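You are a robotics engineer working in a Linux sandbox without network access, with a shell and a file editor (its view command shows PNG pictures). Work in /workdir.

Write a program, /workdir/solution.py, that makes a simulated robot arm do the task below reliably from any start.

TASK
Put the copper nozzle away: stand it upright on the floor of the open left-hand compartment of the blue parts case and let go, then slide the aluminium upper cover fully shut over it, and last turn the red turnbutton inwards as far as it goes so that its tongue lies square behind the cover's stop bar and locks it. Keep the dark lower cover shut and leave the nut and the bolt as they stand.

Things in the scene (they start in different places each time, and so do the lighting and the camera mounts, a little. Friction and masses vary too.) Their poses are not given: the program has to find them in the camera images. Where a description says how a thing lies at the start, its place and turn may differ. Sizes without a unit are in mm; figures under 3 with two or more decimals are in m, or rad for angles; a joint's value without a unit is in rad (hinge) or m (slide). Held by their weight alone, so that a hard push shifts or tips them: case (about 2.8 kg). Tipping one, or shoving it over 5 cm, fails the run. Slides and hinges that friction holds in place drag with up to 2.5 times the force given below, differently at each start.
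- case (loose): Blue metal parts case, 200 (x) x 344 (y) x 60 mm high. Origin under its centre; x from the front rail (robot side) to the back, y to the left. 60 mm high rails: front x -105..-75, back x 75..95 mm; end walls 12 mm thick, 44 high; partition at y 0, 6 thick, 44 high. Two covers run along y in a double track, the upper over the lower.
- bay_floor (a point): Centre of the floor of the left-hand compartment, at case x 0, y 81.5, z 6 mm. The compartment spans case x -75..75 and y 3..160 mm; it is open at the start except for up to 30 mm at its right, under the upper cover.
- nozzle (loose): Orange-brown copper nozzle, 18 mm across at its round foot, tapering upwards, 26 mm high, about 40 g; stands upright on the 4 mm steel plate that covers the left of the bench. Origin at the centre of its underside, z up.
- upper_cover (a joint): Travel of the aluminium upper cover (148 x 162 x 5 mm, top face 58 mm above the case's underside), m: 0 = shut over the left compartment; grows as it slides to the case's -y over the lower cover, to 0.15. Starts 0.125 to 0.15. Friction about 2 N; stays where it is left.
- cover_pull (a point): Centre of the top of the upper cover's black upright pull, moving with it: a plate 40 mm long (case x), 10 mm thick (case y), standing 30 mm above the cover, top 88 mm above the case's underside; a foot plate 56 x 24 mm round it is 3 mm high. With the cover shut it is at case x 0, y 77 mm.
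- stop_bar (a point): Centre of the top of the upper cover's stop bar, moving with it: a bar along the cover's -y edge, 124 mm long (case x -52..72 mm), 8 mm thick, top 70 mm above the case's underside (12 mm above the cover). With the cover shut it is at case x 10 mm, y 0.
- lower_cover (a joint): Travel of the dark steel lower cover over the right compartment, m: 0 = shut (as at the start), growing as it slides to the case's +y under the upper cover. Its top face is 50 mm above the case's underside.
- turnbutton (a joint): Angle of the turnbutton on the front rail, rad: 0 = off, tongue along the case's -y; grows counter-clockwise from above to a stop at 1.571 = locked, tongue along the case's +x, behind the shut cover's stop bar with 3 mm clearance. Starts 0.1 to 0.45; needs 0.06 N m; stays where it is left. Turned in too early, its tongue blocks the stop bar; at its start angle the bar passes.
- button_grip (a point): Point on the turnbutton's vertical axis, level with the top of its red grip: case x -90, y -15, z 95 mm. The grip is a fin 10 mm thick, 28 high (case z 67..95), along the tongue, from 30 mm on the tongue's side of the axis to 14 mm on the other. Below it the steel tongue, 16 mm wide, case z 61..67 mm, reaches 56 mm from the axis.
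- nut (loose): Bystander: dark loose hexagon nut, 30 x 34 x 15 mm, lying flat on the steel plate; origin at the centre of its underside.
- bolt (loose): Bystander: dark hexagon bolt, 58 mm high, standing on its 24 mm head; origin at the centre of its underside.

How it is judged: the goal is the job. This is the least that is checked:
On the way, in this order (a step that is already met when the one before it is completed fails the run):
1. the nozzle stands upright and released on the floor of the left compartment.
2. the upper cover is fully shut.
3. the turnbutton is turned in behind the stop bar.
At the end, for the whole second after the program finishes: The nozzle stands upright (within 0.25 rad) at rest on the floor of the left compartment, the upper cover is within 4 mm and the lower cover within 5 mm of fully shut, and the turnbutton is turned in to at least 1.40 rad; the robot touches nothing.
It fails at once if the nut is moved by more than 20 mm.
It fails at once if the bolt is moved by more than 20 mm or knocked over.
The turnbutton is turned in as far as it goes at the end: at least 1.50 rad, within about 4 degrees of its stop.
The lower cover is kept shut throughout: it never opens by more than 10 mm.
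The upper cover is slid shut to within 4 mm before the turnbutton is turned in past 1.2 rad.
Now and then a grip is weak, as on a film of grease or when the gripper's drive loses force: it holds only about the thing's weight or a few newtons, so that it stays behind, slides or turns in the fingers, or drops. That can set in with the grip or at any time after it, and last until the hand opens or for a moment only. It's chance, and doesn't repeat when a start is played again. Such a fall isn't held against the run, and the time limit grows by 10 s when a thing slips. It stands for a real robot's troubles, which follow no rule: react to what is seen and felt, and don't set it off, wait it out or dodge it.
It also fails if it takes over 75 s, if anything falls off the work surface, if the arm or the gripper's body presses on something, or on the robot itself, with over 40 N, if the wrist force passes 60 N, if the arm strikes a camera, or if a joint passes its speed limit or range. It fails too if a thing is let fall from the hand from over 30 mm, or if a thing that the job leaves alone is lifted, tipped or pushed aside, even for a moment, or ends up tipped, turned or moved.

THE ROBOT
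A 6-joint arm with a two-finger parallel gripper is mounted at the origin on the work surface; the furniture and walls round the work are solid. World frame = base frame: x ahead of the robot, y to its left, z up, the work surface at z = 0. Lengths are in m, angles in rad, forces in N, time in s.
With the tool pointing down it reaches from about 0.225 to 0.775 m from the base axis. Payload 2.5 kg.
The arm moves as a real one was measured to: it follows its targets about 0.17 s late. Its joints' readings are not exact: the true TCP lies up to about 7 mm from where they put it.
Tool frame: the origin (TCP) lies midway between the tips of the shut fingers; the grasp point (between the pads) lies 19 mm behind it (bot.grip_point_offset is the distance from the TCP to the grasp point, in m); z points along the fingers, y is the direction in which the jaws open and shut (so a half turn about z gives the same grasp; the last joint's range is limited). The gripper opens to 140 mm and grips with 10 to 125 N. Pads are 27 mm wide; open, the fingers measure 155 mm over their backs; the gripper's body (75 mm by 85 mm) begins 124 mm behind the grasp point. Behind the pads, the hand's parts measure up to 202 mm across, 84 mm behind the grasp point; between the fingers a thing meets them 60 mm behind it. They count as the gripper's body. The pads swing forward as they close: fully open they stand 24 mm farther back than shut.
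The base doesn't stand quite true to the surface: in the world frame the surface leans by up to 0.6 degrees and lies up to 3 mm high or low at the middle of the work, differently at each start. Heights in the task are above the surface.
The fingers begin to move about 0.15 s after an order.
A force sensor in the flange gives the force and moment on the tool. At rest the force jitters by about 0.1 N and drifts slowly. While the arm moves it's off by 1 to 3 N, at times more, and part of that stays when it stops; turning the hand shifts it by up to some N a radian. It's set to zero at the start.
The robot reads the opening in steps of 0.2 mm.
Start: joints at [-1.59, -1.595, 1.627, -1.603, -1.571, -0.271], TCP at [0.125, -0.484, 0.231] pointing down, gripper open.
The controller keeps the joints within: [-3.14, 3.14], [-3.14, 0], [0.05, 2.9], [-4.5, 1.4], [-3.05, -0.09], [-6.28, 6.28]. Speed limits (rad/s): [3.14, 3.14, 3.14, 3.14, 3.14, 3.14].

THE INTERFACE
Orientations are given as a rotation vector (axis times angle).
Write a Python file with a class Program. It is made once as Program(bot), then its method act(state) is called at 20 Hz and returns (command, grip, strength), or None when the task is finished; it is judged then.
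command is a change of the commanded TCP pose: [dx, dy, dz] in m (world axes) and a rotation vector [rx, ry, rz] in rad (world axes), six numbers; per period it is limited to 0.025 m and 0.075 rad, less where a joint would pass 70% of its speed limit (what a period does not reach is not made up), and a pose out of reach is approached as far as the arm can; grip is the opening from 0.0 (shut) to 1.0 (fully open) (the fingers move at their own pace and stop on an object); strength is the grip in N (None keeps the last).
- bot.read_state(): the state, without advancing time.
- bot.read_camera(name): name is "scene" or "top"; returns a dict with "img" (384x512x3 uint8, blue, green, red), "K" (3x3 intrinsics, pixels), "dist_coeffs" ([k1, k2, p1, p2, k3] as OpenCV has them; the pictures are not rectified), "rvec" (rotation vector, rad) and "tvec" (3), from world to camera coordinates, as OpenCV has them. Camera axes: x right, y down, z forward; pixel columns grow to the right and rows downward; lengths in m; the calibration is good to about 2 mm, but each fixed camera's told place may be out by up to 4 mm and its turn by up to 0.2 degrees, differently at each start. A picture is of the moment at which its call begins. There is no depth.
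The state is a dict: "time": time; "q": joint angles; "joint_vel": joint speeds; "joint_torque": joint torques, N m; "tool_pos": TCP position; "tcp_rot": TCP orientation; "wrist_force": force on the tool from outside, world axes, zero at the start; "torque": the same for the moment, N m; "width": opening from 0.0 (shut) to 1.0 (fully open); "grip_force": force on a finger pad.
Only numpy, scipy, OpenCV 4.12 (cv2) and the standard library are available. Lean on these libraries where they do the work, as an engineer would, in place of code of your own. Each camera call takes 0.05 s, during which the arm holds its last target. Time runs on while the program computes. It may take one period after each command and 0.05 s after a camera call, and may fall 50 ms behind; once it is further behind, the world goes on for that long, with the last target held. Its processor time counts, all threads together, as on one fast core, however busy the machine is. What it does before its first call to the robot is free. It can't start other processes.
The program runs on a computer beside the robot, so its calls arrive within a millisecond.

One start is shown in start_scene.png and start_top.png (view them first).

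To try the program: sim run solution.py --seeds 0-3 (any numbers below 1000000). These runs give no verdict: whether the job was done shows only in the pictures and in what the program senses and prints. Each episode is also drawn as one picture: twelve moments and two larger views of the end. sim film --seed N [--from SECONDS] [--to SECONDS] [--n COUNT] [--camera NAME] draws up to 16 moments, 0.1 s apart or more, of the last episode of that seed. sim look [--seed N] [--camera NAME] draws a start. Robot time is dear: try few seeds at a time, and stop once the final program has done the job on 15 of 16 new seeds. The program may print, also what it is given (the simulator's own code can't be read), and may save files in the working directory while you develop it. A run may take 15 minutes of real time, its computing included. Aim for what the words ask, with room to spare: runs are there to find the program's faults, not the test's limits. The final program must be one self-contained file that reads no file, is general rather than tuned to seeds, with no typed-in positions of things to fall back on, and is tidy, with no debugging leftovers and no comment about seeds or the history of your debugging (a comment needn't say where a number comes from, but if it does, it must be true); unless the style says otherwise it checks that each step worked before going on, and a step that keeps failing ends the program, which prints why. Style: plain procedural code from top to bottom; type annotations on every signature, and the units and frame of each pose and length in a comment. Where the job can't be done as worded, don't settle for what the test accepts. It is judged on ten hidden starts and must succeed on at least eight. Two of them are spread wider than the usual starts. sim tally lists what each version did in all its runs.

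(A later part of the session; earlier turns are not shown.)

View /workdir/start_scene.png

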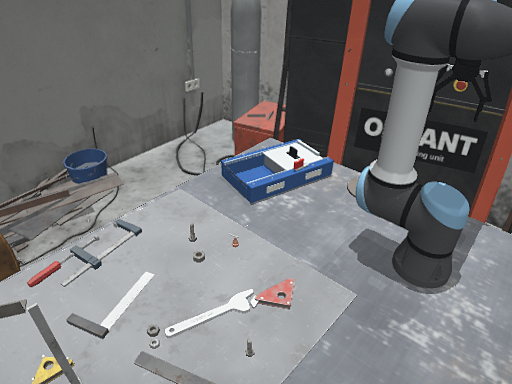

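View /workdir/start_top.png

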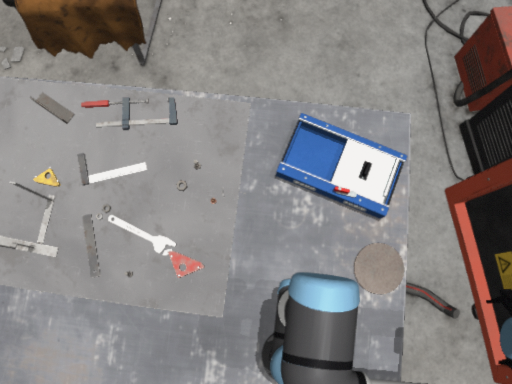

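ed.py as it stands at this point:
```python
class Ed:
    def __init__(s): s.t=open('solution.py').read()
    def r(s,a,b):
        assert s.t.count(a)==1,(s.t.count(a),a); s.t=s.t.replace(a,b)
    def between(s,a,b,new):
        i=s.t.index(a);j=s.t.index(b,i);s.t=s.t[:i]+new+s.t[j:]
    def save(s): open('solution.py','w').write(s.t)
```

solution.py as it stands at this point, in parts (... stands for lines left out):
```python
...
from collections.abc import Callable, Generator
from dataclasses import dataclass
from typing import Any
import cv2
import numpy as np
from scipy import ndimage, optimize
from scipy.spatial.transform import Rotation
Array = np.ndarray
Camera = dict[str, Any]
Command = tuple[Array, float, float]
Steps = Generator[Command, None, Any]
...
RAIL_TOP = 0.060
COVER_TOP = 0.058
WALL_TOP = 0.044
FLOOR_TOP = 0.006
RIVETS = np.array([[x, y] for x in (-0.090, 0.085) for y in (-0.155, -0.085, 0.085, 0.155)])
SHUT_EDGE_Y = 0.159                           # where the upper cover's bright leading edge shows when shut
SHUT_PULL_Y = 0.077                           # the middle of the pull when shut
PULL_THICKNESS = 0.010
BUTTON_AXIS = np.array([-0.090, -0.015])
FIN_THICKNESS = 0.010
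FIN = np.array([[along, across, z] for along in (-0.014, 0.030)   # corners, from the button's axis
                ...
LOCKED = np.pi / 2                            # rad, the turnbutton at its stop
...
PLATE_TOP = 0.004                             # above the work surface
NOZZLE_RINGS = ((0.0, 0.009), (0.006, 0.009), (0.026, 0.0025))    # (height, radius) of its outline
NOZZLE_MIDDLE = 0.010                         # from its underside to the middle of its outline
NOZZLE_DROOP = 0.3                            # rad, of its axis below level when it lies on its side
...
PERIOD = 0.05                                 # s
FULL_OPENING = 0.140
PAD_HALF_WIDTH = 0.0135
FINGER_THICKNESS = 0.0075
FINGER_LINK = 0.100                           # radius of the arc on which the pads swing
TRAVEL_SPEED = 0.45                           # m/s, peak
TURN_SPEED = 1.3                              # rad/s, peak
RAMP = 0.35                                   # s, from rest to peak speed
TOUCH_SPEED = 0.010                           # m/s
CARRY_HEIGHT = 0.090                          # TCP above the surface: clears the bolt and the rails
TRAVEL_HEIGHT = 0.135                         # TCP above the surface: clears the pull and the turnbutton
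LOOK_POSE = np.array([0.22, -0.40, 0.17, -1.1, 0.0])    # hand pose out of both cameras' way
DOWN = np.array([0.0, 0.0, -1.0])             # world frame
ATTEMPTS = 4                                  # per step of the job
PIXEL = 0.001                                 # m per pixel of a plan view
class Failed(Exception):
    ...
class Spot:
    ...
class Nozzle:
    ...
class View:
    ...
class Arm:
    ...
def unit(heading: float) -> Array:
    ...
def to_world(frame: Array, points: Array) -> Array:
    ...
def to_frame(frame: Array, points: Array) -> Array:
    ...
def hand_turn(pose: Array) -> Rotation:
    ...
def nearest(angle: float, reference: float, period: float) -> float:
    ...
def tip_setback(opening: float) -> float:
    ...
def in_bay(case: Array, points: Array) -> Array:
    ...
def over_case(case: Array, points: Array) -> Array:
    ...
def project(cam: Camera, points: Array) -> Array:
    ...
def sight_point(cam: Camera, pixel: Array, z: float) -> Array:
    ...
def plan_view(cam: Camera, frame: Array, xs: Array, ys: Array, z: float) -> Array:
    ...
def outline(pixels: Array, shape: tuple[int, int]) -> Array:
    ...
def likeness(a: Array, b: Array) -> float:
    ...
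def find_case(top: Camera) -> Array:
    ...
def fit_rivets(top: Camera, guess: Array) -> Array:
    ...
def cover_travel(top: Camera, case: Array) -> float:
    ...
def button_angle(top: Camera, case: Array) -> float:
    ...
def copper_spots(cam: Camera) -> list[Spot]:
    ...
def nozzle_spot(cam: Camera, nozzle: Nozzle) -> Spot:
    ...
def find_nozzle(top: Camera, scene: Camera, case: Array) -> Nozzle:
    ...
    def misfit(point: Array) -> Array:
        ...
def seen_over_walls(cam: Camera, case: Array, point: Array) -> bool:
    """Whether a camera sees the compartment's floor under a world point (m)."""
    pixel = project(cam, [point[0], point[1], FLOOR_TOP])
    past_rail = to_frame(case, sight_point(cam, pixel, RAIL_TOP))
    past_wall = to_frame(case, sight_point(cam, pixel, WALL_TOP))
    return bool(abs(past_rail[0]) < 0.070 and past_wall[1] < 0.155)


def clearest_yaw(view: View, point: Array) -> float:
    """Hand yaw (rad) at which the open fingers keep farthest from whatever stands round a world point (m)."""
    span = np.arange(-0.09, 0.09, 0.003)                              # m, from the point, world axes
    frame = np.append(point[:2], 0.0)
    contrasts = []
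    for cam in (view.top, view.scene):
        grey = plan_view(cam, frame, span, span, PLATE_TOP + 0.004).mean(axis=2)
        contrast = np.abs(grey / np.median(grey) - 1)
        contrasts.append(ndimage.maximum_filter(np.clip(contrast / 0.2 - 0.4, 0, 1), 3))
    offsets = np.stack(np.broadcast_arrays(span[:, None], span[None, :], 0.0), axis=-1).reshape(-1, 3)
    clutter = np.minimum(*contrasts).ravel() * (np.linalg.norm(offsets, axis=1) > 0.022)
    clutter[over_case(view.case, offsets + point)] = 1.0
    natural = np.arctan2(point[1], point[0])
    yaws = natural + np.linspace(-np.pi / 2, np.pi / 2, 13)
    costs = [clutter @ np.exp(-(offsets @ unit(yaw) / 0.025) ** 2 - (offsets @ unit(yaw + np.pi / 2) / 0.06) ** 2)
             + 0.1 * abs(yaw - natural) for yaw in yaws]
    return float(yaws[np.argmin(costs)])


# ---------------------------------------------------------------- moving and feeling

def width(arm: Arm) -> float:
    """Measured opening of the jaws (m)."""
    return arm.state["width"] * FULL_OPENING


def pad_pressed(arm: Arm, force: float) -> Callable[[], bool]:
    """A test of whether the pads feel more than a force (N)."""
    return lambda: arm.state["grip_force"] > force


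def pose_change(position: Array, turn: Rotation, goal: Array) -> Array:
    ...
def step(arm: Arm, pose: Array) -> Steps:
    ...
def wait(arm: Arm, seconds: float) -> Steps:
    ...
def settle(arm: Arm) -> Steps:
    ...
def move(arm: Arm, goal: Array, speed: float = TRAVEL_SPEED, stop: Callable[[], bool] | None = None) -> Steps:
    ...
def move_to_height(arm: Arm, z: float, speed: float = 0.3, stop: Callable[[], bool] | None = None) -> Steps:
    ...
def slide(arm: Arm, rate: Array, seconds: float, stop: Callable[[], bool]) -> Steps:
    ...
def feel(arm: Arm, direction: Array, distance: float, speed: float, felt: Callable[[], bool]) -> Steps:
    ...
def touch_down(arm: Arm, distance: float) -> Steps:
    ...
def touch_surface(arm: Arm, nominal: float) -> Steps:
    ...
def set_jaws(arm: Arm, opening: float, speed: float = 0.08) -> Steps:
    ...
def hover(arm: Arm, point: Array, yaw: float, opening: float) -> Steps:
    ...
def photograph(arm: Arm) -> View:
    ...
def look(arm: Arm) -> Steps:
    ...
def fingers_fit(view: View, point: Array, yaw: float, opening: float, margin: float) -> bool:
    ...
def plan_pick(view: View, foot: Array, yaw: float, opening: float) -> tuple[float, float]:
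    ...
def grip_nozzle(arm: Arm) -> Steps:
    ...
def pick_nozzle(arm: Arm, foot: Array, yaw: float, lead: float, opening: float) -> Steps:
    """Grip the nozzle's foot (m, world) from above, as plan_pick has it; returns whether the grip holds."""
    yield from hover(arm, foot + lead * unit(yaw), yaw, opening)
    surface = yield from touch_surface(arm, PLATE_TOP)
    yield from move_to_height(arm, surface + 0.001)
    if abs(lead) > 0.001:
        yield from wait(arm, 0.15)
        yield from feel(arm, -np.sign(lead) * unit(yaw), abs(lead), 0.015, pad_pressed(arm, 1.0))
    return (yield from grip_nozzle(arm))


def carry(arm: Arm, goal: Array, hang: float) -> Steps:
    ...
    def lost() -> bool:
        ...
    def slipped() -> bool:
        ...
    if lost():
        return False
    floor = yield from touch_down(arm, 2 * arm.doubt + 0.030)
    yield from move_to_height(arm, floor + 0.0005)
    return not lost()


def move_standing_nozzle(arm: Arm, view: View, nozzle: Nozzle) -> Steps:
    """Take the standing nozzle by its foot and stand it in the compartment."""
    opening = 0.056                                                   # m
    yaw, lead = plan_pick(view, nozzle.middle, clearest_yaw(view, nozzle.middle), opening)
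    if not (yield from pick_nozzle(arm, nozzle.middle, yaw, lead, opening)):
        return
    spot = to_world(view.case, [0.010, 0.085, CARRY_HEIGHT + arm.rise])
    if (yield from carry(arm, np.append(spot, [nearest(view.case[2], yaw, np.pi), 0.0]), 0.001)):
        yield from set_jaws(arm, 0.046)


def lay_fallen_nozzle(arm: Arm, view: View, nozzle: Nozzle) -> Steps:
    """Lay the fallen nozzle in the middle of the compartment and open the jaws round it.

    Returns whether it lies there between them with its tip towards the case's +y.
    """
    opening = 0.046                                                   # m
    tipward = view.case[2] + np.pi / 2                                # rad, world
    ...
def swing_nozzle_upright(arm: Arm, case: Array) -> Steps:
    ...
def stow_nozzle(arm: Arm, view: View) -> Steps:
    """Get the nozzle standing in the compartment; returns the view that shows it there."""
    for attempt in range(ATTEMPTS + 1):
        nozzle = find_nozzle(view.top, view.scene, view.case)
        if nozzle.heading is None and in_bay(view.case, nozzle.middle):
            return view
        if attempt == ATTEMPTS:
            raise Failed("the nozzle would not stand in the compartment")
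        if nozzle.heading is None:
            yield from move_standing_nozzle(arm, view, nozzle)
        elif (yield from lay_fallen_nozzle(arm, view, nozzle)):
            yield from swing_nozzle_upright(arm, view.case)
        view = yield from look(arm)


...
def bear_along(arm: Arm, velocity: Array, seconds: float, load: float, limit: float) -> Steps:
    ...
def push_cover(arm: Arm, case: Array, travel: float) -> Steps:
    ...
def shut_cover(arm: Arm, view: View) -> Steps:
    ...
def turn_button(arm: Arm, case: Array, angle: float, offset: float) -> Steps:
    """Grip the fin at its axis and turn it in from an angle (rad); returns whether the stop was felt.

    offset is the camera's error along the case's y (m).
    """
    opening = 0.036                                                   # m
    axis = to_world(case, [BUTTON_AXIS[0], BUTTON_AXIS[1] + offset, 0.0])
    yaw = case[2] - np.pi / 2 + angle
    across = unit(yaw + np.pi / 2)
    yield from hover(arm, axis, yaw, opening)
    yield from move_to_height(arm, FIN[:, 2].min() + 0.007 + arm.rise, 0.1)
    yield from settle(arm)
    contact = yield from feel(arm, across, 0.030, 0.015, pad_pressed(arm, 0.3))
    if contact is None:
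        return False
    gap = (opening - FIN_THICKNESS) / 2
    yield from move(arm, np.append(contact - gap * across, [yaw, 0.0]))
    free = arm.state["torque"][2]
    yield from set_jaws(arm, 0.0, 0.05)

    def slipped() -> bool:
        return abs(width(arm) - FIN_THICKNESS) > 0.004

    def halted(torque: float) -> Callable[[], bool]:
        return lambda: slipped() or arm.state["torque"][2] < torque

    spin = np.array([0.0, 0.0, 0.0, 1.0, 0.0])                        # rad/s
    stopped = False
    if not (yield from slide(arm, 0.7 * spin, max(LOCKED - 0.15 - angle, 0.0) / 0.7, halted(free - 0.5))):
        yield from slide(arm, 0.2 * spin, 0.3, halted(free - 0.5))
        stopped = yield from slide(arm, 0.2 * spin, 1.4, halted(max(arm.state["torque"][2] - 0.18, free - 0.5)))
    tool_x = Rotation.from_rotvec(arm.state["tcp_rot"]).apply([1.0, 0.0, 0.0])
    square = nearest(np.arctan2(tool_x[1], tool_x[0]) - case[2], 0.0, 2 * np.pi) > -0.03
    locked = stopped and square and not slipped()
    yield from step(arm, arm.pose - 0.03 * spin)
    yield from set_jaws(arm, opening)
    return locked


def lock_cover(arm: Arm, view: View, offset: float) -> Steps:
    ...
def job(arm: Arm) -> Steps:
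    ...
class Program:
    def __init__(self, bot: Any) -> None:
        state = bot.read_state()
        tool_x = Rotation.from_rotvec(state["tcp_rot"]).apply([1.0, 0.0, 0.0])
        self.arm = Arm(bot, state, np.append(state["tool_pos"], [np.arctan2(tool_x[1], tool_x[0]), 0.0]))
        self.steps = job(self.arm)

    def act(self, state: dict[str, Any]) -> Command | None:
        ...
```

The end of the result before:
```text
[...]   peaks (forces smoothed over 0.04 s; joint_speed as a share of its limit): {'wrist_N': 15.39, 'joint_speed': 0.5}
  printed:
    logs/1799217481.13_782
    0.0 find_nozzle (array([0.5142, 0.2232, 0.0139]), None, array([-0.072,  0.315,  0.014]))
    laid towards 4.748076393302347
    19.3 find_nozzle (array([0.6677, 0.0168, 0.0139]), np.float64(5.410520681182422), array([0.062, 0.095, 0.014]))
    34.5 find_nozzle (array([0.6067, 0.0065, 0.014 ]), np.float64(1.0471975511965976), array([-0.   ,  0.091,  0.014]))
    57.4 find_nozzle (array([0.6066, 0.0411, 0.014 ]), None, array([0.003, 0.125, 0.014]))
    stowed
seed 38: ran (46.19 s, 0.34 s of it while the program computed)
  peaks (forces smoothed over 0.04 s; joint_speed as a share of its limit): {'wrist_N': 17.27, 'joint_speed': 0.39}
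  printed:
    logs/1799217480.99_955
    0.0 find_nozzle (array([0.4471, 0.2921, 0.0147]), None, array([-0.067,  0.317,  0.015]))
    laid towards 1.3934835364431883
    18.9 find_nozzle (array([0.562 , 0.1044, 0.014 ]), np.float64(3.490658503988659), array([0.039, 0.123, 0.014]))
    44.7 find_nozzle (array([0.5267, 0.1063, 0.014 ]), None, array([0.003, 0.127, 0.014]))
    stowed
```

```bash
cd /workdir; python3 - <<'E'
from ed import Ed
e=Ed()
e.r('''def clearest_yaw(view: View, point: Array) -> float:
    """Hand yaw (rad) at which the open fingers keep farthest from whatever stands round a world point (m)."""''','''def clearest_yaw(view: View, point: Array, preferred: float) -> float:
    """Hand yaw (rad) at which the open fingers keep farthest from whatever stands round a world point (m).

    Where nothing does, it is the preferred angle (rad) from the point's bearing about the base.
    """''')
e.between("    natural = np.arctan2","    return float(yaws[",'''    bearing = np.arctan2(point[1], point[0])
    yaws = bearing + np.linspace(-np.pi / 2, np.pi / 2, 12, endpoint=False)
    costs = [clutter @ np.exp(-(offsets @ unit(yaw) / 0.025) ** 2 - (offsets @ unit(yaw + np.pi / 2) / 0.06) ** 2)
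             + abs(np.sin(yaw - bearing - preferred)) for yaw in yaws]
''')
e.r('''nozzle: Nozzle) -> Steps:
    """Take the standing nozzle by its foot and stand it in the compartment."""''','''nozzle: Nozzle, yaw: float) -> Steps:
    """Take the standing nozzle by its foot, near a hand yaw (rad), and stand it in the compartment."""''')
e.r("clearest_yaw(view, nozzle.middle), opening)","yaw, opening)")
e.r("            yield from move_standing_nozzle(arm, view, nozzle)\n","""            yaw = clearest_yaw(view, nozzle.middle, attempt * np.pi / 2)    # each retry grips across the last
            yield from move_standing_nozzle(arm, view, nozzle, yaw)
""")
e.r("    yaw = case[2] - np.pi / 2 + angle\n","    angle = min(angle, LOCKED - 0.15)                                 # leaves a run-up in which to feel the stop\n    yaw = case[2] - np.pi / 2 + angle\n")
e.r("max(LOCKED - 0.15 - angle, 0.0) / 0.7","(LOCKED - 0.15 - angle) / 0.7")
e.r("return abs(width(arm) - FIN_THICKNESS) > 0.004","return not FIN_THICKNESS / 2 < width(arm) < FIN_THICKNESS + 0.0015")
e.r("0.2 * spin, 1.4,","0.2 * spin, 1.25,")
e.r('''    tool_x = Rotation.from_rotvec(arm.state["tcp_rot"]).apply([1.0, 0.0, 0.0])
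    square = nearest(np.arctan2(tool_x[1], tool_x[0]) - case[2]''','''    square = nearest(measured_yaw(arm.state) - case[2]''')
e.r('''        tool_x = Rotation.from_rotvec(state["tcp_rot"]).apply([1.0, 0.0, 0.0])
''','')
e.r("[np.arctan2(tool_x[1], tool_x[0]), 0.0]","[measured_yaw(state), 0.0]")
e.r("def pad_pressed",'''def measured_yaw(state: dict[str, Any]) -> float:
    """Measured heading (rad, world) of the tool's x axis."""
    tool_x = Rotation.from_rotvec(state["tcp_rot"]).apply([1.0, 0.0, 0.0])
    return float(np.arctan2(tool_x[1], tool_x[0]))


def pad_pressed''')
e.save()
E
cat > drop.py <<'E'

_P2=Program
class Program(_P2):
    n=0;t0=None
    def act(s,st):
        c=_P2.act(s,st)
        if c is None: return c
        if s.t0 is None and st['grip_force']>20 and st['width']*140<10:
            s.t0=st['time']+np.random.default_rng().choice([1.,1.9]);print('slip at',s.t0)
        if s.t0 and s.t0<st['time']<s.t0+.4: c=(c[0],max(c[1],.016/.14),c[2])
        return c
E
cat solution.py devtail.py > dev.py;cat dev.py drop.py > devd.py; sim run devd.py --seeds 42-43 | grep -v drawn; cat solution.py
```

```text
seed 42: ran (49.56 s, 0.56 s of it while the program computed)
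  peaks (forces smoothed over 0.04 s; joint_speed as a share of its limit): {'wrist_N': 18.86, 'joint_speed': 0.59}
  printed:
    logs/1799217724.48_909
    0.0 find_case [ 0.6    -0.0313  0.0815]
    0.0 cover_travel 0.127
    0.0 find_nozzle (array([0.3184, 0.319 , 0.015 ]), None, array([-0.252,  0.372,  0.015]))
    15.3 find_case [ 0.6    -0.0313  0.0814]
    15.3 cover_travel 0.127
    15.3 find_nozzle (array([0.5997, 0.0501, 0.0147]), None, array([0.006, 0.081, 0.015]))
    28.8 find_case [ 0.6001 -0.031   0.0815]
    28.8 cover_travel 0.0003
    28.8 button_angle 0.46
    slip at 34.925
    38.0 find_case [ 0.6001 -0.0309  0.0816]
    38.0 cover_travel 0.0003
    38.0 button_angle 0.98
    48.1 find_case [ 0.6002 -0.031   0.0817]
    48.1 cover_travel 0.0
    48.1 button_angle 1.5
    Done: nozzle stowed, cover shut, turnbutton locked.
seed 43: ran (47.15 s, 0.35 s of it while the program computed)
  peaks (forces smoothed over 0.04 s; joint_speed as a share of its limit): {'wrist_N': 13.88, 'joint_speed': 0.61}
  printed:
    logs/1799217723.95_388
    0.0 find_case [ 0.5515 -0.0965  0.1656]
    0.0 cover_travel 0.1485
    0.0 find_nozzle (array([0.4086, 0.3212, 0.0146]), None, array([-0.072,  0.436,  0.015]))
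    14.4 find_case [ 0.5515 -0.0965  0.1656]
    14.4 cover_travel 0.1485
    14.4 find_nozzle (array([ 0.5472, -0.0099,  0.0146]), None, array([0.01 , 0.086, 0.015]))
    27.4 find_case [ 0.5512 -0.0959  0.166 ]
    27.4 cover_travel -0.0008
    27.4 button_angle 0.42
    slip at 34.199999999999996
    37.0 find_case [ 0.5512 -0.0959  0.1661]
    37.0 cover_travel -0.0008
    37.0 button_angle 1.38
    45.8 find_case [ 0.5513 -0.0958  0.1703]
    45.8 cover_travel -0.0008
    45.8 button_angle 1.52
    Done: nozzle stowed, cover shut, turnbutton locked.
2 run
"""Put the copper nozzle into the parts case, slide the cover shut and lock it with the turnbutton.

Units are m, rad, N and s throughout. Frames:
  world  the robot's base frame, z up from the work surface;
  case   origin under the case's centre, x from the front rail to the back, y to the left.
A hand pose is [x, y, z, yaw, lean]: the TCP in the world frame (m), the heading of the tool's
x axis about world z (rad; the jaws move at right angles to it), and the angle by which the hand
leans from the vertical towards that heading (rad).
A case pose is [x, y, yaw]: the case's origin in the world frame (m) and its heading (rad).
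"""
from collections.abc import Callable, Generator
from dataclasses import dataclass
from typing import Any

import cv2
import numpy as np
from scipy import ndimage, optimize
from scipy.spatial.transform import Rotation

Array = np.ndarray
Camera = dict[str, Any]
Command = tuple[Array, float, float]
Steps = Generator[Command, None, Any]

# The case: lengths in m, points in the case frame.
RAIL_TOP = 0.060
COVER_TOP = 0.058
WALL_TOP = 0.044
FLOOR_TOP = 0.006
RIVETS = np.array([[x, y] for x in (-0.090, 0.085) for y in (-0.155, -0.085, 0.085, 0.155)])
SHUT_EDGE_Y = 0.159                           # where the upper cover's bright leading edge shows when shut
SHUT_PULL_Y = 0.077                           # the middle of the pull when shut
PULL_THICKNESS = 0.010
BUTTON_AXIS = np.array([-0.090, -0.015])
FIN_THICKNESS = 0.010
FIN = np.array([[along, across, z] for along in (-0.014, 0.030)   # corners, from the button's axis
                for across in (-0.005, 0.005) for z in (0.067, 0.095)])
LOCKED = np.pi / 2                            # rad, the turnbutton at its stop

# The nozzle: lengths in m.
PLATE_TOP = 0.004                             # above the work surface
NOZZLE_RINGS = ((0.0, 0.009), (0.006, 0.009), (0.026, 0.0025))    # (height, radius) of its outline
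NOZZLE_MIDDLE = 0.010                         # from its underside to the middle of its outline
NOZZLE_DROOP = 0.3                            # rad, of its axis below level when it lies on its side

# The robot: lengths in m.
PERIOD = 0.05                                 # s
FULL_OPENING = 0.140
PAD_HALF_WIDTH = 0.0135
FINGER_THICKNESS = 0.0075
FINGER_LINK = 0.100                           # radius of the arc on which the pads swing
TRAVEL_SPEED = 0.45                           # m/s, peak
TURN_SPEED = 1.3                              # rad/s, peak
RAMP = 0.35                                   # s, from rest to peak speed
TOUCH_SPEED = 0.010                           # m/s
CARRY_HEIGHT = 0.090                          # TCP above the surface: clears the bolt and the rails
TRAVEL_HEIGHT = 0.135                         # TCP above the surface: clears the pull and the turnbutton
LOOK_POSE = np.array([0.22, -0.40, 0.17, -1.1, 0.0])    # hand pose out of both cameras' way
DOWN = np.array([0.0, 0.0, -1.0])             # world frame
ATTEMPTS = 4                                  # per step of the job

PIXEL = 0.001                                 # m per pixel of a plan view


class Failed(Exception):
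    """A step that cannot be completed; the message says why."""


@dataclass
class Spot:
    centre: Array            # pixels (column, row)
    patch: Array             # coverage, 0..1, of the 21 x 21 pixels round the centre


@dataclass
class Nozzle:
    middle: Array            # m, world frame
    heading: float | None    # rad, world frame, from foot to tip when it lies; None when it stands


@dataclass
class View:
    top: Camera
    scene: Camera
    case: Array              # case pose
    travel: float            # m, how far the upper cover stands open


@dataclass
class Arm:
    bot: Any
    state: dict[str, Any]
    pose: Array                      # commanded hand pose
    opening: float = FULL_OPENING    # m, commanded
    strength: float = 25.0           # N
    rise: float = 0.0                # m, how much higher than nominal the last surface touched was
    doubt: float = 0.014             # m, how far out that may be for the next surface


# ---------------------------------------------------------------- geometry

def unit(heading: float) -> Array:
    """Level unit vector at a heading (rad) about z."""
    return np.array([np.cos(heading), np.sin(heading), 0.0])


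def to_world(frame: Array, points: Array) -> Array:
    """Points (m) in a level frame [x, y, yaw], such as the case's, as world points (m)."""
    turn = Rotation.from_euler("z", frame[2]).as_matrix()
    return np.asarray(points) @ turn.T + [frame[0], frame[1], 0.0]


def to_frame(frame: Array, points: Array) -> Array:
    """World points (m) in a level frame [x, y, yaw]."""
    return Rotation.from_euler("z", -frame[2]).apply(points - [frame[0], frame[1], 0.0])


def hand_turn(pose: Array) -> Rotation:
    """The tool's orientation in the world frame at a hand pose."""
    return Rotation.from_euler("xyz", [np.pi, pose[4], pose[3]])


def nearest(angle: float, reference: float, period: float) -> float:
    """The angle (rad) shifted by whole periods (rad) to lie nearest the reference (rad)."""
    return reference + (angle - reference + period / 2) % period - period / 2


def tip_setback(opening: float) -> float:
    """How far (m) the fingertips stand behind the TCP at an opening (m)."""
    return FINGER_LINK - np.sqrt(FINGER_LINK ** 2 - (opening / 2 - 0.005) ** 2)


def in_bay(case: Array, points: Array) -> Array:
    """Which world points (m) are over the left compartment."""
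    x, y, _ = to_frame(case, points).T
    return (np.abs(x) < 0.075) & (y > 0.003) & (y < 0.160)


def over_case(case: Array, points: Array) -> Array:
    """Which world points (m) are over the case."""
    x, y, _ = to_frame(case, points).T
    return (x > -0.105) & (x < 0.095) & (np.abs(y) < 0.172)


def project(cam: Camera, points: Array) -> Array:
    """Pixels (column, row) of world points (m)."""
    points = np.asarray(points, float).reshape(-1, 3)
    return cv2.projectPoints(points, cam["rvec"], cam["tvec"], cam["K"], cam["dist_coeffs"])[0][:, 0]


def sight_point(cam: Camera, pixel: Array, z: float) -> Array:
    """World point (m) at height z (m) on a pixel's line of sight."""
    turn = cv2.Rodrigues(cam["rvec"])[0]
    eye = -turn.T @ cam["tvec"]
    flat = cv2.undistortPoints(np.reshape(pixel, (1, 1, 2)).astype(float), cam["K"], cam["dist_coeffs"])
    ray = turn.T @ np.append(flat, 1.0)
    return eye + ray * (z - eye[2]) / ray[2]


def plan_view(cam: Camera, frame: Array, xs: Array, ys: Array, z: float) -> Array:
    """The picture resampled on the plane at height z (m): rows are xs, columns ys (m, in frame)."""
    grid = np.stack(np.broadcast_arrays(xs[:, None], ys[None, :], z), axis=-1)
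    pixels = project(cam, to_world(frame, grid.reshape(-1, 3))).reshape(len(xs), len(ys), 2)
    return cv2.remap(cam["img"], pixels.astype(np.float32), None, cv2.INTER_CUBIC).astype(np.float32)


def outline(pixels: Array, shape: tuple[int, int]) -> Array:
    """Coverage (0..1) of each pixel of a small picture by the convex hull of some pixel positions."""
    fine = np.zeros((shape[0] * 8, shape[1] * 8), np.uint8)
    hull = cv2.convexHull(np.round((pixels + 0.5) * 8 - 0.5).astype(np.int32))
    cv2.fillConvexPoly(fine, hull, 255)
    return cv2.resize(fine, shape[::-1], interpolation=cv2.INTER_AREA).astype(np.float32) / 255


def likeness(a: Array, b: Array) -> float:
    """Normalised correlation of two pictures of one size."""
    return float(np.sum(a * b) / (np.linalg.norm(a) * np.linalg.norm(b) + 1e-9))


# ---------------------------------------------------------------- seeing the case

def find_case(top: Camera) -> Array:
    """Case pose: roughly from its two blue rails, then exactly from the rivets on them."""
    cell = 0.004                                                      # m
    xs, ys = np.arange(0.1, 1.0, cell), np.arange(-0.65, 0.65, cell)  # m, world: the arm's reach
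    view = plan_view(top, np.zeros(3), xs, ys, RAIL_TOP)
    blue = np.clip(((view[..., 0] - view[..., 1]) / (view.sum(axis=2) + 30) - 0.04) / 0.08, 0, 1)
    span = np.arange(-55, 56) * cell
    x, y = span[:, None], span[None, :]                               # m, case frame
    rails = (np.abs(y) < 0.172) & ((np.abs(x + 0.092) < 0.014) | (np.abs(x - 0.086) < 0.009))
    inside = (np.abs(y) < 0.174) & (x > -0.122) & (x < 0.096)         # takes in the front face, seen aslant
    border = (np.abs(y) < 0.190) & (x > -0.138) & (x < 0.112) & ~inside
    pattern = rails.astype(np.float32) - border
    best, guess = -np.inf, np.zeros(3)
    for yaw in np.arange(-1.2, 1.2, 0.02):                            # the front rail faces the robot
        turned = cv2.warpAffine(pattern, cv2.getRotationMatrix2D((55, 55), np.degrees(yaw), 1), pattern.shape)
        _, score, _, (col, row) = cv2.minMaxLoc(cv2.matchTemplate(blue, turned, cv2.TM_CCORR))
        if score > best:
            best, guess = score, np.array([xs[row + 55], ys[col + 55], yaw])
    return fit_rivets(top, guess)


def fit_rivets(top: Camera, guess: Array) -> Array:
    """Case pose, near a guessed one, from the bright rivets on the rails."""
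    xs, ys = np.arange(-0.125, 0.125, PIXEL), np.arange(-0.195, 0.195, PIXEL)    # m, case frame
    red = plan_view(top, guess, xs, ys, RAIL_TOP)[..., 2]
    disc = cv2.getStructuringElement(cv2.MORPH_ELLIPSE, (13, 13))
    ring = np.pad(disc, 2).astype(np.float32)
    ring = cv2.dilate(ring, np.ones((3, 3), np.uint8)) - ring
    spots = cv2.GaussianBlur(red, (0, 0), 1.5) - cv2.filter2D(red, -1, ring / ring.sum())
    nominal = np.round((RIVETS - [xs[0], ys[0]]) / PIXEL).astype(int)
    reach = 14                                                        # pixels
    windows = np.array([spots[r - reach:r + reach + 1, c - reach:c + reach + 1] for r, c in nominal])
    shared = np.median(ndimage.maximum_filter(windows, (1, 5, 5)), axis=0)
    row, col = np.unravel_index(ndimage.uniform_filter(shared, 5).argmax(), shared.shape)
    model, seen = [], []
    for rivet, (r, c) in zip(RIVETS, nominal + [row - reach, col - reach]):
        patch = spots[r - 5:r + 6, c - 5:c + 6]
        if patch.size and patch.max() > 15:
            centre = np.array(ndimage.center_of_mass(np.maximum(patch - patch.max() / 2, 0)))
            model.append(rivet)
            seen.append((centre + [r - 5, c - 5]) * PIXEL + [xs[0], ys[0]])
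    if len(seen) < 5:
        raise Failed("the case is not to be seen")
    fit, inliers = cv2.estimateAffinePartial2D(np.array(model), np.array(seen), ransacReprojThreshold=0.002)
    if fit is None or inliers.sum() < 4:
        raise Failed("the case's rivets are not where its rails put them")
    origin = to_world(guess, np.append(fit[:, 2], 0.0))
    return np.append(origin[:2], guess[2] + np.arctan2(fit[1, 0], fit[0, 0]))


def cover_travel(top: Camera, case: Array) -> float:
    """How far (m) the upper cover stands open, from its bright leading edge."""
    xs, ys = np.arange(-0.06, 0.06, 0.002), np.arange(-0.002, 0.168, PIXEL / 4)    # m, case frame
    red = np.percentile(plan_view(top, case, xs, ys, COVER_TOP)[..., 2], 60, axis=0)
    rough = ndimage.gaussian_filter1d(np.log(red + 30), 8, order=1).argmin()     # in ratios, to outdo shadows
    near = slice(max(rough - 24, 0), rough + 16)
    bright = red[near] > (red[near].max() + red[near].min()) / 2
    return float(SHUT_EDGE_Y - ys[near][bright][-1])


def button_angle(top: Camera, case: Array) -> float:
    """The turnbutton's angle (rad): the one at which its fin's outline best covers the red pixels."""
    axis = to_world(case, np.append(BUTTON_AXIS, 0.0))
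    corner = np.round(project(top, axis + [0, 0, 0.08])[0]).astype(int) - 16     # pixels
    patch = top["img"][corner[1]:corner[1] + 33, corner[0]:corner[0] + 33].astype(np.float32)
    red = np.clip(((patch[..., 2] - patch[..., 1]) / (patch.sum(axis=2) + 30) - 0.05) / 0.25, 0, 1)
    angles = np.arange(-0.2, LOCKED + 0.3, 0.02)
    scores = []
    for angle in angles:
        fin = to_world(np.append(axis[:2], case[2] + angle - np.pi / 2), FIN)
        scores.append(likeness(outline(project(top, fin) - corner, red.shape), red))
    if max(scores) < 0.6:
        raise Failed("the turnbutton is not to be seen")
    return float(angles[np.argmax(scores)])


# ---------------------------------------------------------------- seeing the nozzle

def copper_spots(cam: Camera) -> list[Spot]:
    """The small copper-coloured spots in a picture."""
    img = cam["img"].astype(np.float32)
    around = cv2.medianBlur(cam["img"], 21).astype(np.float32)
    warmth = (img[..., 2] - img[..., 1]) / (img.sum(axis=2) + 30)
    ground = (around[..., 2] - around[..., 1]) / (around.sum(axis=2) + 30)
    smooth = cv2.GaussianBlur(warmth, (0, 0), 0.8)
    labels, _ = ndimage.label((smooth > 0.035) & (smooth - ground > 0.035))
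    spots = []
    for label, box in enumerate(ndimage.find_objects(labels), 1):
        inside = labels[box] == label
        if inside.sum() < 8 or max(inside.shape) > 20:
            continue
        blue, green, red = img[box][inside].mean(axis=0)
< truncated lines 317-515 >
...ening in np.linspace(start, opening, int(abs(opening - start) / (speed * PERIOD)) + 2)[1:]:
        yield from step(arm, arm.pose)
    yield from wait(arm, 0.3)


def hover(arm: Arm, point: Array, yaw: float, opening: float) -> Steps:
    """Travel to above a world point (m), with the hand upright at a yaw (rad) and the jaws at an opening (m)."""
    arm.opening = opening
    yield from move(arm, np.array([*point[:2], TRAVEL_HEIGHT, yaw, 0.0]))
    yield from settle(arm)


def photograph(arm: Arm) -> View:
    """Both cameras' pictures, and the case and its cover in them."""
    top, scene = arm.bot.read_camera("top"), arm.bot.read_camera("scene")
    case = find_case(top)
    return View(top, scene, case, cover_travel(top, case))


def look(arm: Arm) -> Steps:
    """Take the hand up and out of the cameras' way; returns what they see."""
    yield from move_to_height(arm, TRAVEL_HEIGHT)
    yaw = np.clip(arm.pose[3], LOOK_POSE[3] - 1.2, LOOK_POSE[3] + 1.2)
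    yield from move(arm, np.array([*LOOK_POSE[:3], yaw, 0.0]))
    yield from wait(arm, 0.15)
    return photograph(arm)


# ---------------------------------------------------------------- step 1: the nozzle

def fingers_fit(view: View, point: Array, yaw: float, opening: float, margin: float) -> bool:
    """Whether the fingers, at a world point (m), yaw (rad) and opening (m), clear the case by a margin (m)."""
    reach = np.array([PAD_HALF_WIDTH, opening / 2 + FINGER_THICKNESS]) + margin    # m, tool frame
    outlines = [[x, y, 0.0] for x in np.linspace(-1, 1, 5) * reach[0] for y in np.linspace(-1, 1, 11) * reach[1]]
    places = to_world(np.append(point[:2], yaw), outlines)
    uncovered = to_frame(view.case, places)[:, 1] > SHUT_EDGE_Y - view.travel
    return bool((in_bay(view.case, places) & uncovered).all() or not over_case(view.case, places).any())


def plan_pick(view: View, foot: Array, yaw: float, opening: float) -> tuple[float, float]:
    """How to reach the nozzle's foot (m, world) past the case's walls at an opening (m), near a yaw (rad).

    Returns the yaw (rad) and how far (m) along the tool's x axis from the foot the fingers are to come down.
    """
    for askew in sorted(np.linspace(-np.pi / 2, np.pi / 2, 17), key=abs):
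        ahead = unit(yaw + askew)
        for lead in sorted(np.linspace(-0.035, 0.035, 15), key=abs):
            if (fingers_fit(view, foot + lead * ahead, yaw + askew, opening, 0.008)
                    and fingers_fit(view, foot + np.clip(lead, -0.007, 0.007) * ahead, yaw + askew, opening, 0.0)):
                return yaw + askew, lead
    raise Failed("the nozzle is too near a wall of the case for the fingers")


def grip_nozzle(arm: Arm) -> Steps:
    """Shut the jaws; returns whether they hold the nozzle firmly, and opens them again if not."""
    for _ in range(2):
        yield from set_jaws(arm, 0.0)
        between = 0.009 < width(arm) < 0.028
        if between and arm.state["grip_force"] > 0.7 * arm.strength:
            return True
        yield from set_jaws(arm, 0.036, 0.2)
        if not between:
            break
    return False


def pick_nozzle(arm: Arm, foot: Array, yaw: float, lead: float, opening: float) -> Steps:
    """Grip the nozzle's foot (m, world) from above, as plan_pick has it; returns whether the grip holds."""
    yield from hover(arm, foot + lead * unit(yaw), yaw, opening)
    surface = yield from touch_surface(arm, PLATE_TOP)
    yield from move_to_height(arm, surface + 0.001)
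    if abs(lead) > 0.001:
        yield from wait(arm, 0.15)
        yield from feel(arm, -np.sign(lead) * unit(yaw), abs(lead), 0.015, pad_pressed(arm, 1.0))
    return (yield from grip_nozzle(arm))


def carry(arm: Arm, goal: Array, hang: float) -> Steps:
    """Carry the nozzle over to a hand pose and lower it until it or the hand meets the compartment's floor.

    hang is how far (m) the lowest point of the hand is under the TCP there. Returns whether the nozzle arrived.
    """
    gripped = width(arm)

    def lost() -> bool:
        return width(arm) < 0.003

    def slipped() -> bool:
        return abs(width(arm) - gripped) > 0.001

    yield from move_to_height(arm, goal[2], 0.2, lost)
    yield from move(arm, goal, 0.35, lost)
    yield from settle(arm)
    near_floor = FLOOR_TOP + arm.rise + hang + arm.doubt
    yield from move_to_height(arm, near_floor, 0.15, slipped)
    if slipped():                                                     # it may hang lower in the fingers
        yield from move_to_height(arm, min(arm.pose[2], near_floor + 0.020), 0.15, lost)
    if lost():
        return False
    floor = yield from touch_down(arm, 2 * arm.doubt + 0.030)
    yield from move_to_height(arm, floor + 0.0005)
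    return not lost()


def move_standing_nozzle(arm: Arm, view: View, nozzle: Nozzle, yaw: float) -> Steps:
    """Take the standing nozzle by its foot, near a hand yaw (rad), and stand it in the compartment."""
    opening = 0.056                                                   # m
    yaw, lead = plan_pick(view, nozzle.middle, yaw, opening)
    if not (yield from pick_nozzle(arm, nozzle.middle, yaw, lead, opening)):
        return
    spot = to_world(view.case, [0.010, 0.085, CARRY_HEIGHT + arm.rise])
    if (yield from carry(arm, np.append(spot, [nearest(view.case[2], yaw, np.pi), 0.0]), 0.001)):
        yield from set_jaws(arm, 0.046)


def lay_fallen_nozzle(arm: Arm, view: View, nozzle: Nozzle) -> Steps:
    """Lay the fallen nozzle in the middle of the compartment and open the jaws round it.

    Returns whether it lies there between them with its tip towards the case's +y.
    """
    opening = 0.046                                                   # m
    tipward = view.case[2] + np.pi / 2                                # rad, world
    heading = nearest(nozzle.heading, tipward, 2 * np.pi)
    midway = (heading + tipward) / 2
    flip = nearest(midway, 0.0, np.pi) - midway                       # half turns that spare the last joint
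    foot = nozzle.middle - 0.004 * unit(heading)
    yaw, lead = plan_pick(view, foot, heading + flip, opening)
    if not (yield from pick_nozzle(arm, foot, yaw, lead, opening)):
        return False
    spot = to_world(view.case, [0.0, 0.080, CARRY_HEIGHT + arm.rise])
    if not (yield from carry(arm, np.append(spot, [tipward + flip, 0.0]), 0.001)):
        return False
    crosswise = width(arm) < 0.018 and abs(yaw - heading - flip) < 0.9
    yield from set_jaws(arm, 0.036)
    return crosswise


def swing_nozzle_upright(arm: Arm, case: Array) -> Steps:
    """Take the nozzle just laid down with the hand leaning over its tip, and lean the other way to stand it up."""
    lean = 0.82                                                       # rad, to either side
    corner_drop = PAD_HALF_WIDTH * np.sin(lean)                       # m, of the pads' low corner under the TCP
    corner_reach = PAD_HALF_WIDTH * np.cos(lean)                      # m, of that corner beside the TCP
    tipward = unit(case[2] + np.pi / 2)
    yaw = arm.pose[3]
    lean *= np.sign(unit(yaw) @ tipward)
    floor = arm.pose[2]
    aslant = np.append(arm.pose[:2] - corner_reach * tipward[:2], [floor + corner_drop + 0.005, yaw, lean])
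    yield from move_to_height(arm, floor + 0.008)
    yield from move(arm, aslant)
    floor = yield from touch_down(arm, 0.015)
    yield from move_to_height(arm, floor + 0.0015)
    if (yield from grip_nozzle(arm)):
        spot = to_world(case, [0.0, 0.128, 0.045 + arm.rise])
        if (yield from carry(arm, np.append(spot, [yaw, -lean]), corner_drop)):
            yield from set_jaws(arm, 0.046)


def stow_nozzle(arm: Arm, view: View) -> Steps:
    """Get the nozzle standing in the compartment; returns the view that shows it there."""
    for attempt in range(ATTEMPTS + 1):
        nozzle = find_nozzle(view.top, view.scene, view.case)
        if nozzle.heading is None and in_bay(view.case, nozzle.middle):
            return view
        if attempt == ATTEMPTS:
            raise Failed("the nozzle would not stand in the compartment")
        if nozzle.heading is None:
            yaw = clearest_yaw(view, nozzle.middle, attempt * np.pi / 2)    # each retry grips across the last
            yield from move_standing_nozzle(arm, view, nozzle, yaw)
        elif (yield from lay_fallen_nozzle(arm, view, nozzle)):
            yield from swing_nozzle_upright(arm, view.case)
        view = yield from look(arm)


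# ---------------------------------------------------------------- step 2: the cover

def bear_along(arm: Arm, velocity: Array, seconds: float, load: float, limit: float) -> Steps:
    """Move at a level velocity (m/s, world) for a time, bearing down so that the wrist reads a vertical load (N).

    Stops early when the wrist reads more than a limit (N) against the motion.
    """
    count = max(int(np.ceil(seconds / PERIOD)), 1)
    for _ in range(count):
        force = arm.state["wrist_force"]
        if -force @ velocity > limit * np.linalg.norm(velocity):
            return
        climb = np.clip(0.00012 * (force[2] - load), -0.003, 0.003)   # m/s
        yield from step(arm, arm.pose + np.append(velocity * seconds / count - DOWN * climb * PERIOD, [0, 0]))


def push_cover(arm: Arm, case: Array, travel: float) -> Steps:
    """Push the cover, open by travel (m), to its stop with the edge of the shut fingers behind its pull.

    The case slides on the bench almost as easily as the cover in its track, so the fingertips bear down
    on the pull's foot plate meanwhile.
    Returns how much farther along the case's y (m) the arm found the pull than the camera put it.
    """
    along = unit(case[2] + np.pi / 2)
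    behind = SHUT_PULL_Y - travel - PULL_THICKNESS / 2 - PAD_HALF_WIDTH    # m, case y of the TCP at contact
    yield from hover(arm, to_world(case, [0.0, behind - 0.020, 0.0]), case[2] - np.pi / 2, 0.0)
    surface = yield from touch_surface(arm, COVER_TOP)
    yield from move_to_height(arm, surface + 0.006)
    yield from wait(arm, 0.15)
    contact = yield from feel(arm, along, 0.040, 0.020, pad_pressed(arm, 0.3))
    if contact is None:
        raise Failed("the cover's pull was not felt")

    yield from wait(arm, 0.2)
    free = arm.state["wrist_force"]
    load = free[2] + 12.0                                             # N
    foot = yield from touch_down(arm, 0.010)
    yield from move_to_height(arm, foot - 0.0003)
    yield from bear_along(arm, 0.06 * along, max(travel - 0.007, 0.0) / 0.06, load, 20.0 - free @ along)
    yield from bear_along(arm, 0.004 * along, 0.6, load, 20.0 - free @ along)
    drag = -arm.state["wrist_force"] @ along
    left = travel + 0.005 - (arm.pose[:3] - contact) @ along
    yield from bear_along(arm, 0.008 * along, left / 0.008, load, drag + 2.0)
    yield from step(arm, np.append(arm.state["tool_pos"] - 0.003 * DOWN, arm.pose[3:]))
    yield from wait(arm, 0.1)
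    yield from move(arm, arm.pose - np.append(0.006 * along, [0, 0]))
    return to_frame(case, contact)[1] - behind


def shut_cover(arm: Arm, view: View) -> Steps:
    """Get the cover shut; returns the view that shows it so and the camera's error along the case's y (m)."""
    offset = 0.0
    for attempt in range(ATTEMPTS + 1):
        if view.travel < 0.002:
            return view, offset
        if attempt == ATTEMPTS:
            raise Failed(f"the cover stays {view.travel * 1000:.0f} mm open")
        offset = yield from push_cover(arm, view.case, view.travel)
        view = yield from look(arm)


# ---------------------------------------------------------------- step 3: the turnbutton

def turn_button(arm: Arm, case: Array, angle: float, offset: float) -> Steps:
    """Grip the fin at its axis and turn it in from an angle (rad); returns whether the stop was felt.

    offset is the camera's error along the case's y (m).
    """
    opening = 0.036                                                   # m
    axis = to_world(case, [BUTTON_AXIS[0], BUTTON_AXIS[1] + offset, 0.0])
    angle = min(angle, LOCKED - 0.15)                                 # leaves a run-up in which to feel the stop
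    yaw = case[2] - np.pi / 2 + angle
    across = unit(yaw + np.pi / 2)
    yield from hover(arm, axis, yaw, opening)
    yield from move_to_height(arm, FIN[:, 2].min() + 0.007 + arm.rise, 0.1)
    yield from settle(arm)
    contact = yield from feel(arm, across, 0.030, 0.015, pad_pressed(arm, 0.3))
    if contact is None:
        return False
    gap = (opening - FIN_THICKNESS) / 2
    yield from move(arm, np.append(contact - gap * across, [yaw, 0.0]))
    free = arm.state["torque"][2]
    yield from set_jaws(arm, 0.0, 0.05)

    def slipped() -> bool:
        return not FIN_THICKNESS / 2 < width(arm) < FIN_THICKNESS + 0.0015

    def halted(torque: float) -> Callable[[], bool]:
        return lambda: slipped() or arm.state["torque"][2] < torque

    spin = np.array([0.0, 0.0, 0.0, 1.0, 0.0])                        # rad/s
    stopped = False
    if not (yield from slide(arm, 0.7 * spin, (LOCKED - 0.15 - angle) / 0.7, halted(free - 0.5))):
        yield from slide(arm, 0.2 * spin, 0.3, halted(free - 0.5))
        stopped = yield from slide(arm, 0.2 * spin, 1.25, halted(max(arm.state["torque"][2] - 0.18, free - 0.5)))
    square = nearest(measured_yaw(arm.state) - case[2], 0.0, 2 * np.pi) > -0.03
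    locked = stopped and square and not slipped()
    yield from step(arm, arm.pose - 0.03 * spin)
    yield from set_jaws(arm, opening)
    return locked


def lock_cover(arm: Arm, view: View, offset: float) -> Steps:
    """Get the turnbutton to its stop, both felt and seen; offset is the camera's error along the case's y (m)."""
    felt = False
    for attempt in range(ATTEMPTS + 1):
        angle = button_angle(view.top, view.case)
        if view.travel > 0.0035:
            raise Failed("the cover has come open again")
        if felt and angle > LOCKED - 0.2:
            return
        if attempt == ATTEMPTS:
            raise Failed(f"the turnbutton's stop was not reached; it stands at about {angle:.2f} rad")
        felt = yield from turn_button(arm, view.case, angle, offset)
        view = yield from look(arm)


# ---------------------------------------------------------------- the job

def job(arm: Arm) -> Steps:
    """The three steps in order; one that keeps failing ends the program."""
    try:
        view = yield from stow_nozzle(arm, photograph(arm))
        view, offset = yield from shut_cover(arm, view)
        yield from lock_cover(arm, view, offset)
        print("Done: nozzle stowed, cover shut, turnbutton locked.")
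    except Failed as reason:
        print(f"Stopped: {reason}.")


class Program:
    def __init__(self, bot: Any) -> None:
        state = bot.read_state()
        self.arm = Arm(bot, state, np.append(state["tool_pos"], [measured_yaw(state), 0.0]))
        self.steps = job(self.arm)

    def act(self, state: dict[str, Any]) -> Command | None:
        self.arm.state = state
        return next(self.steps, None)
```

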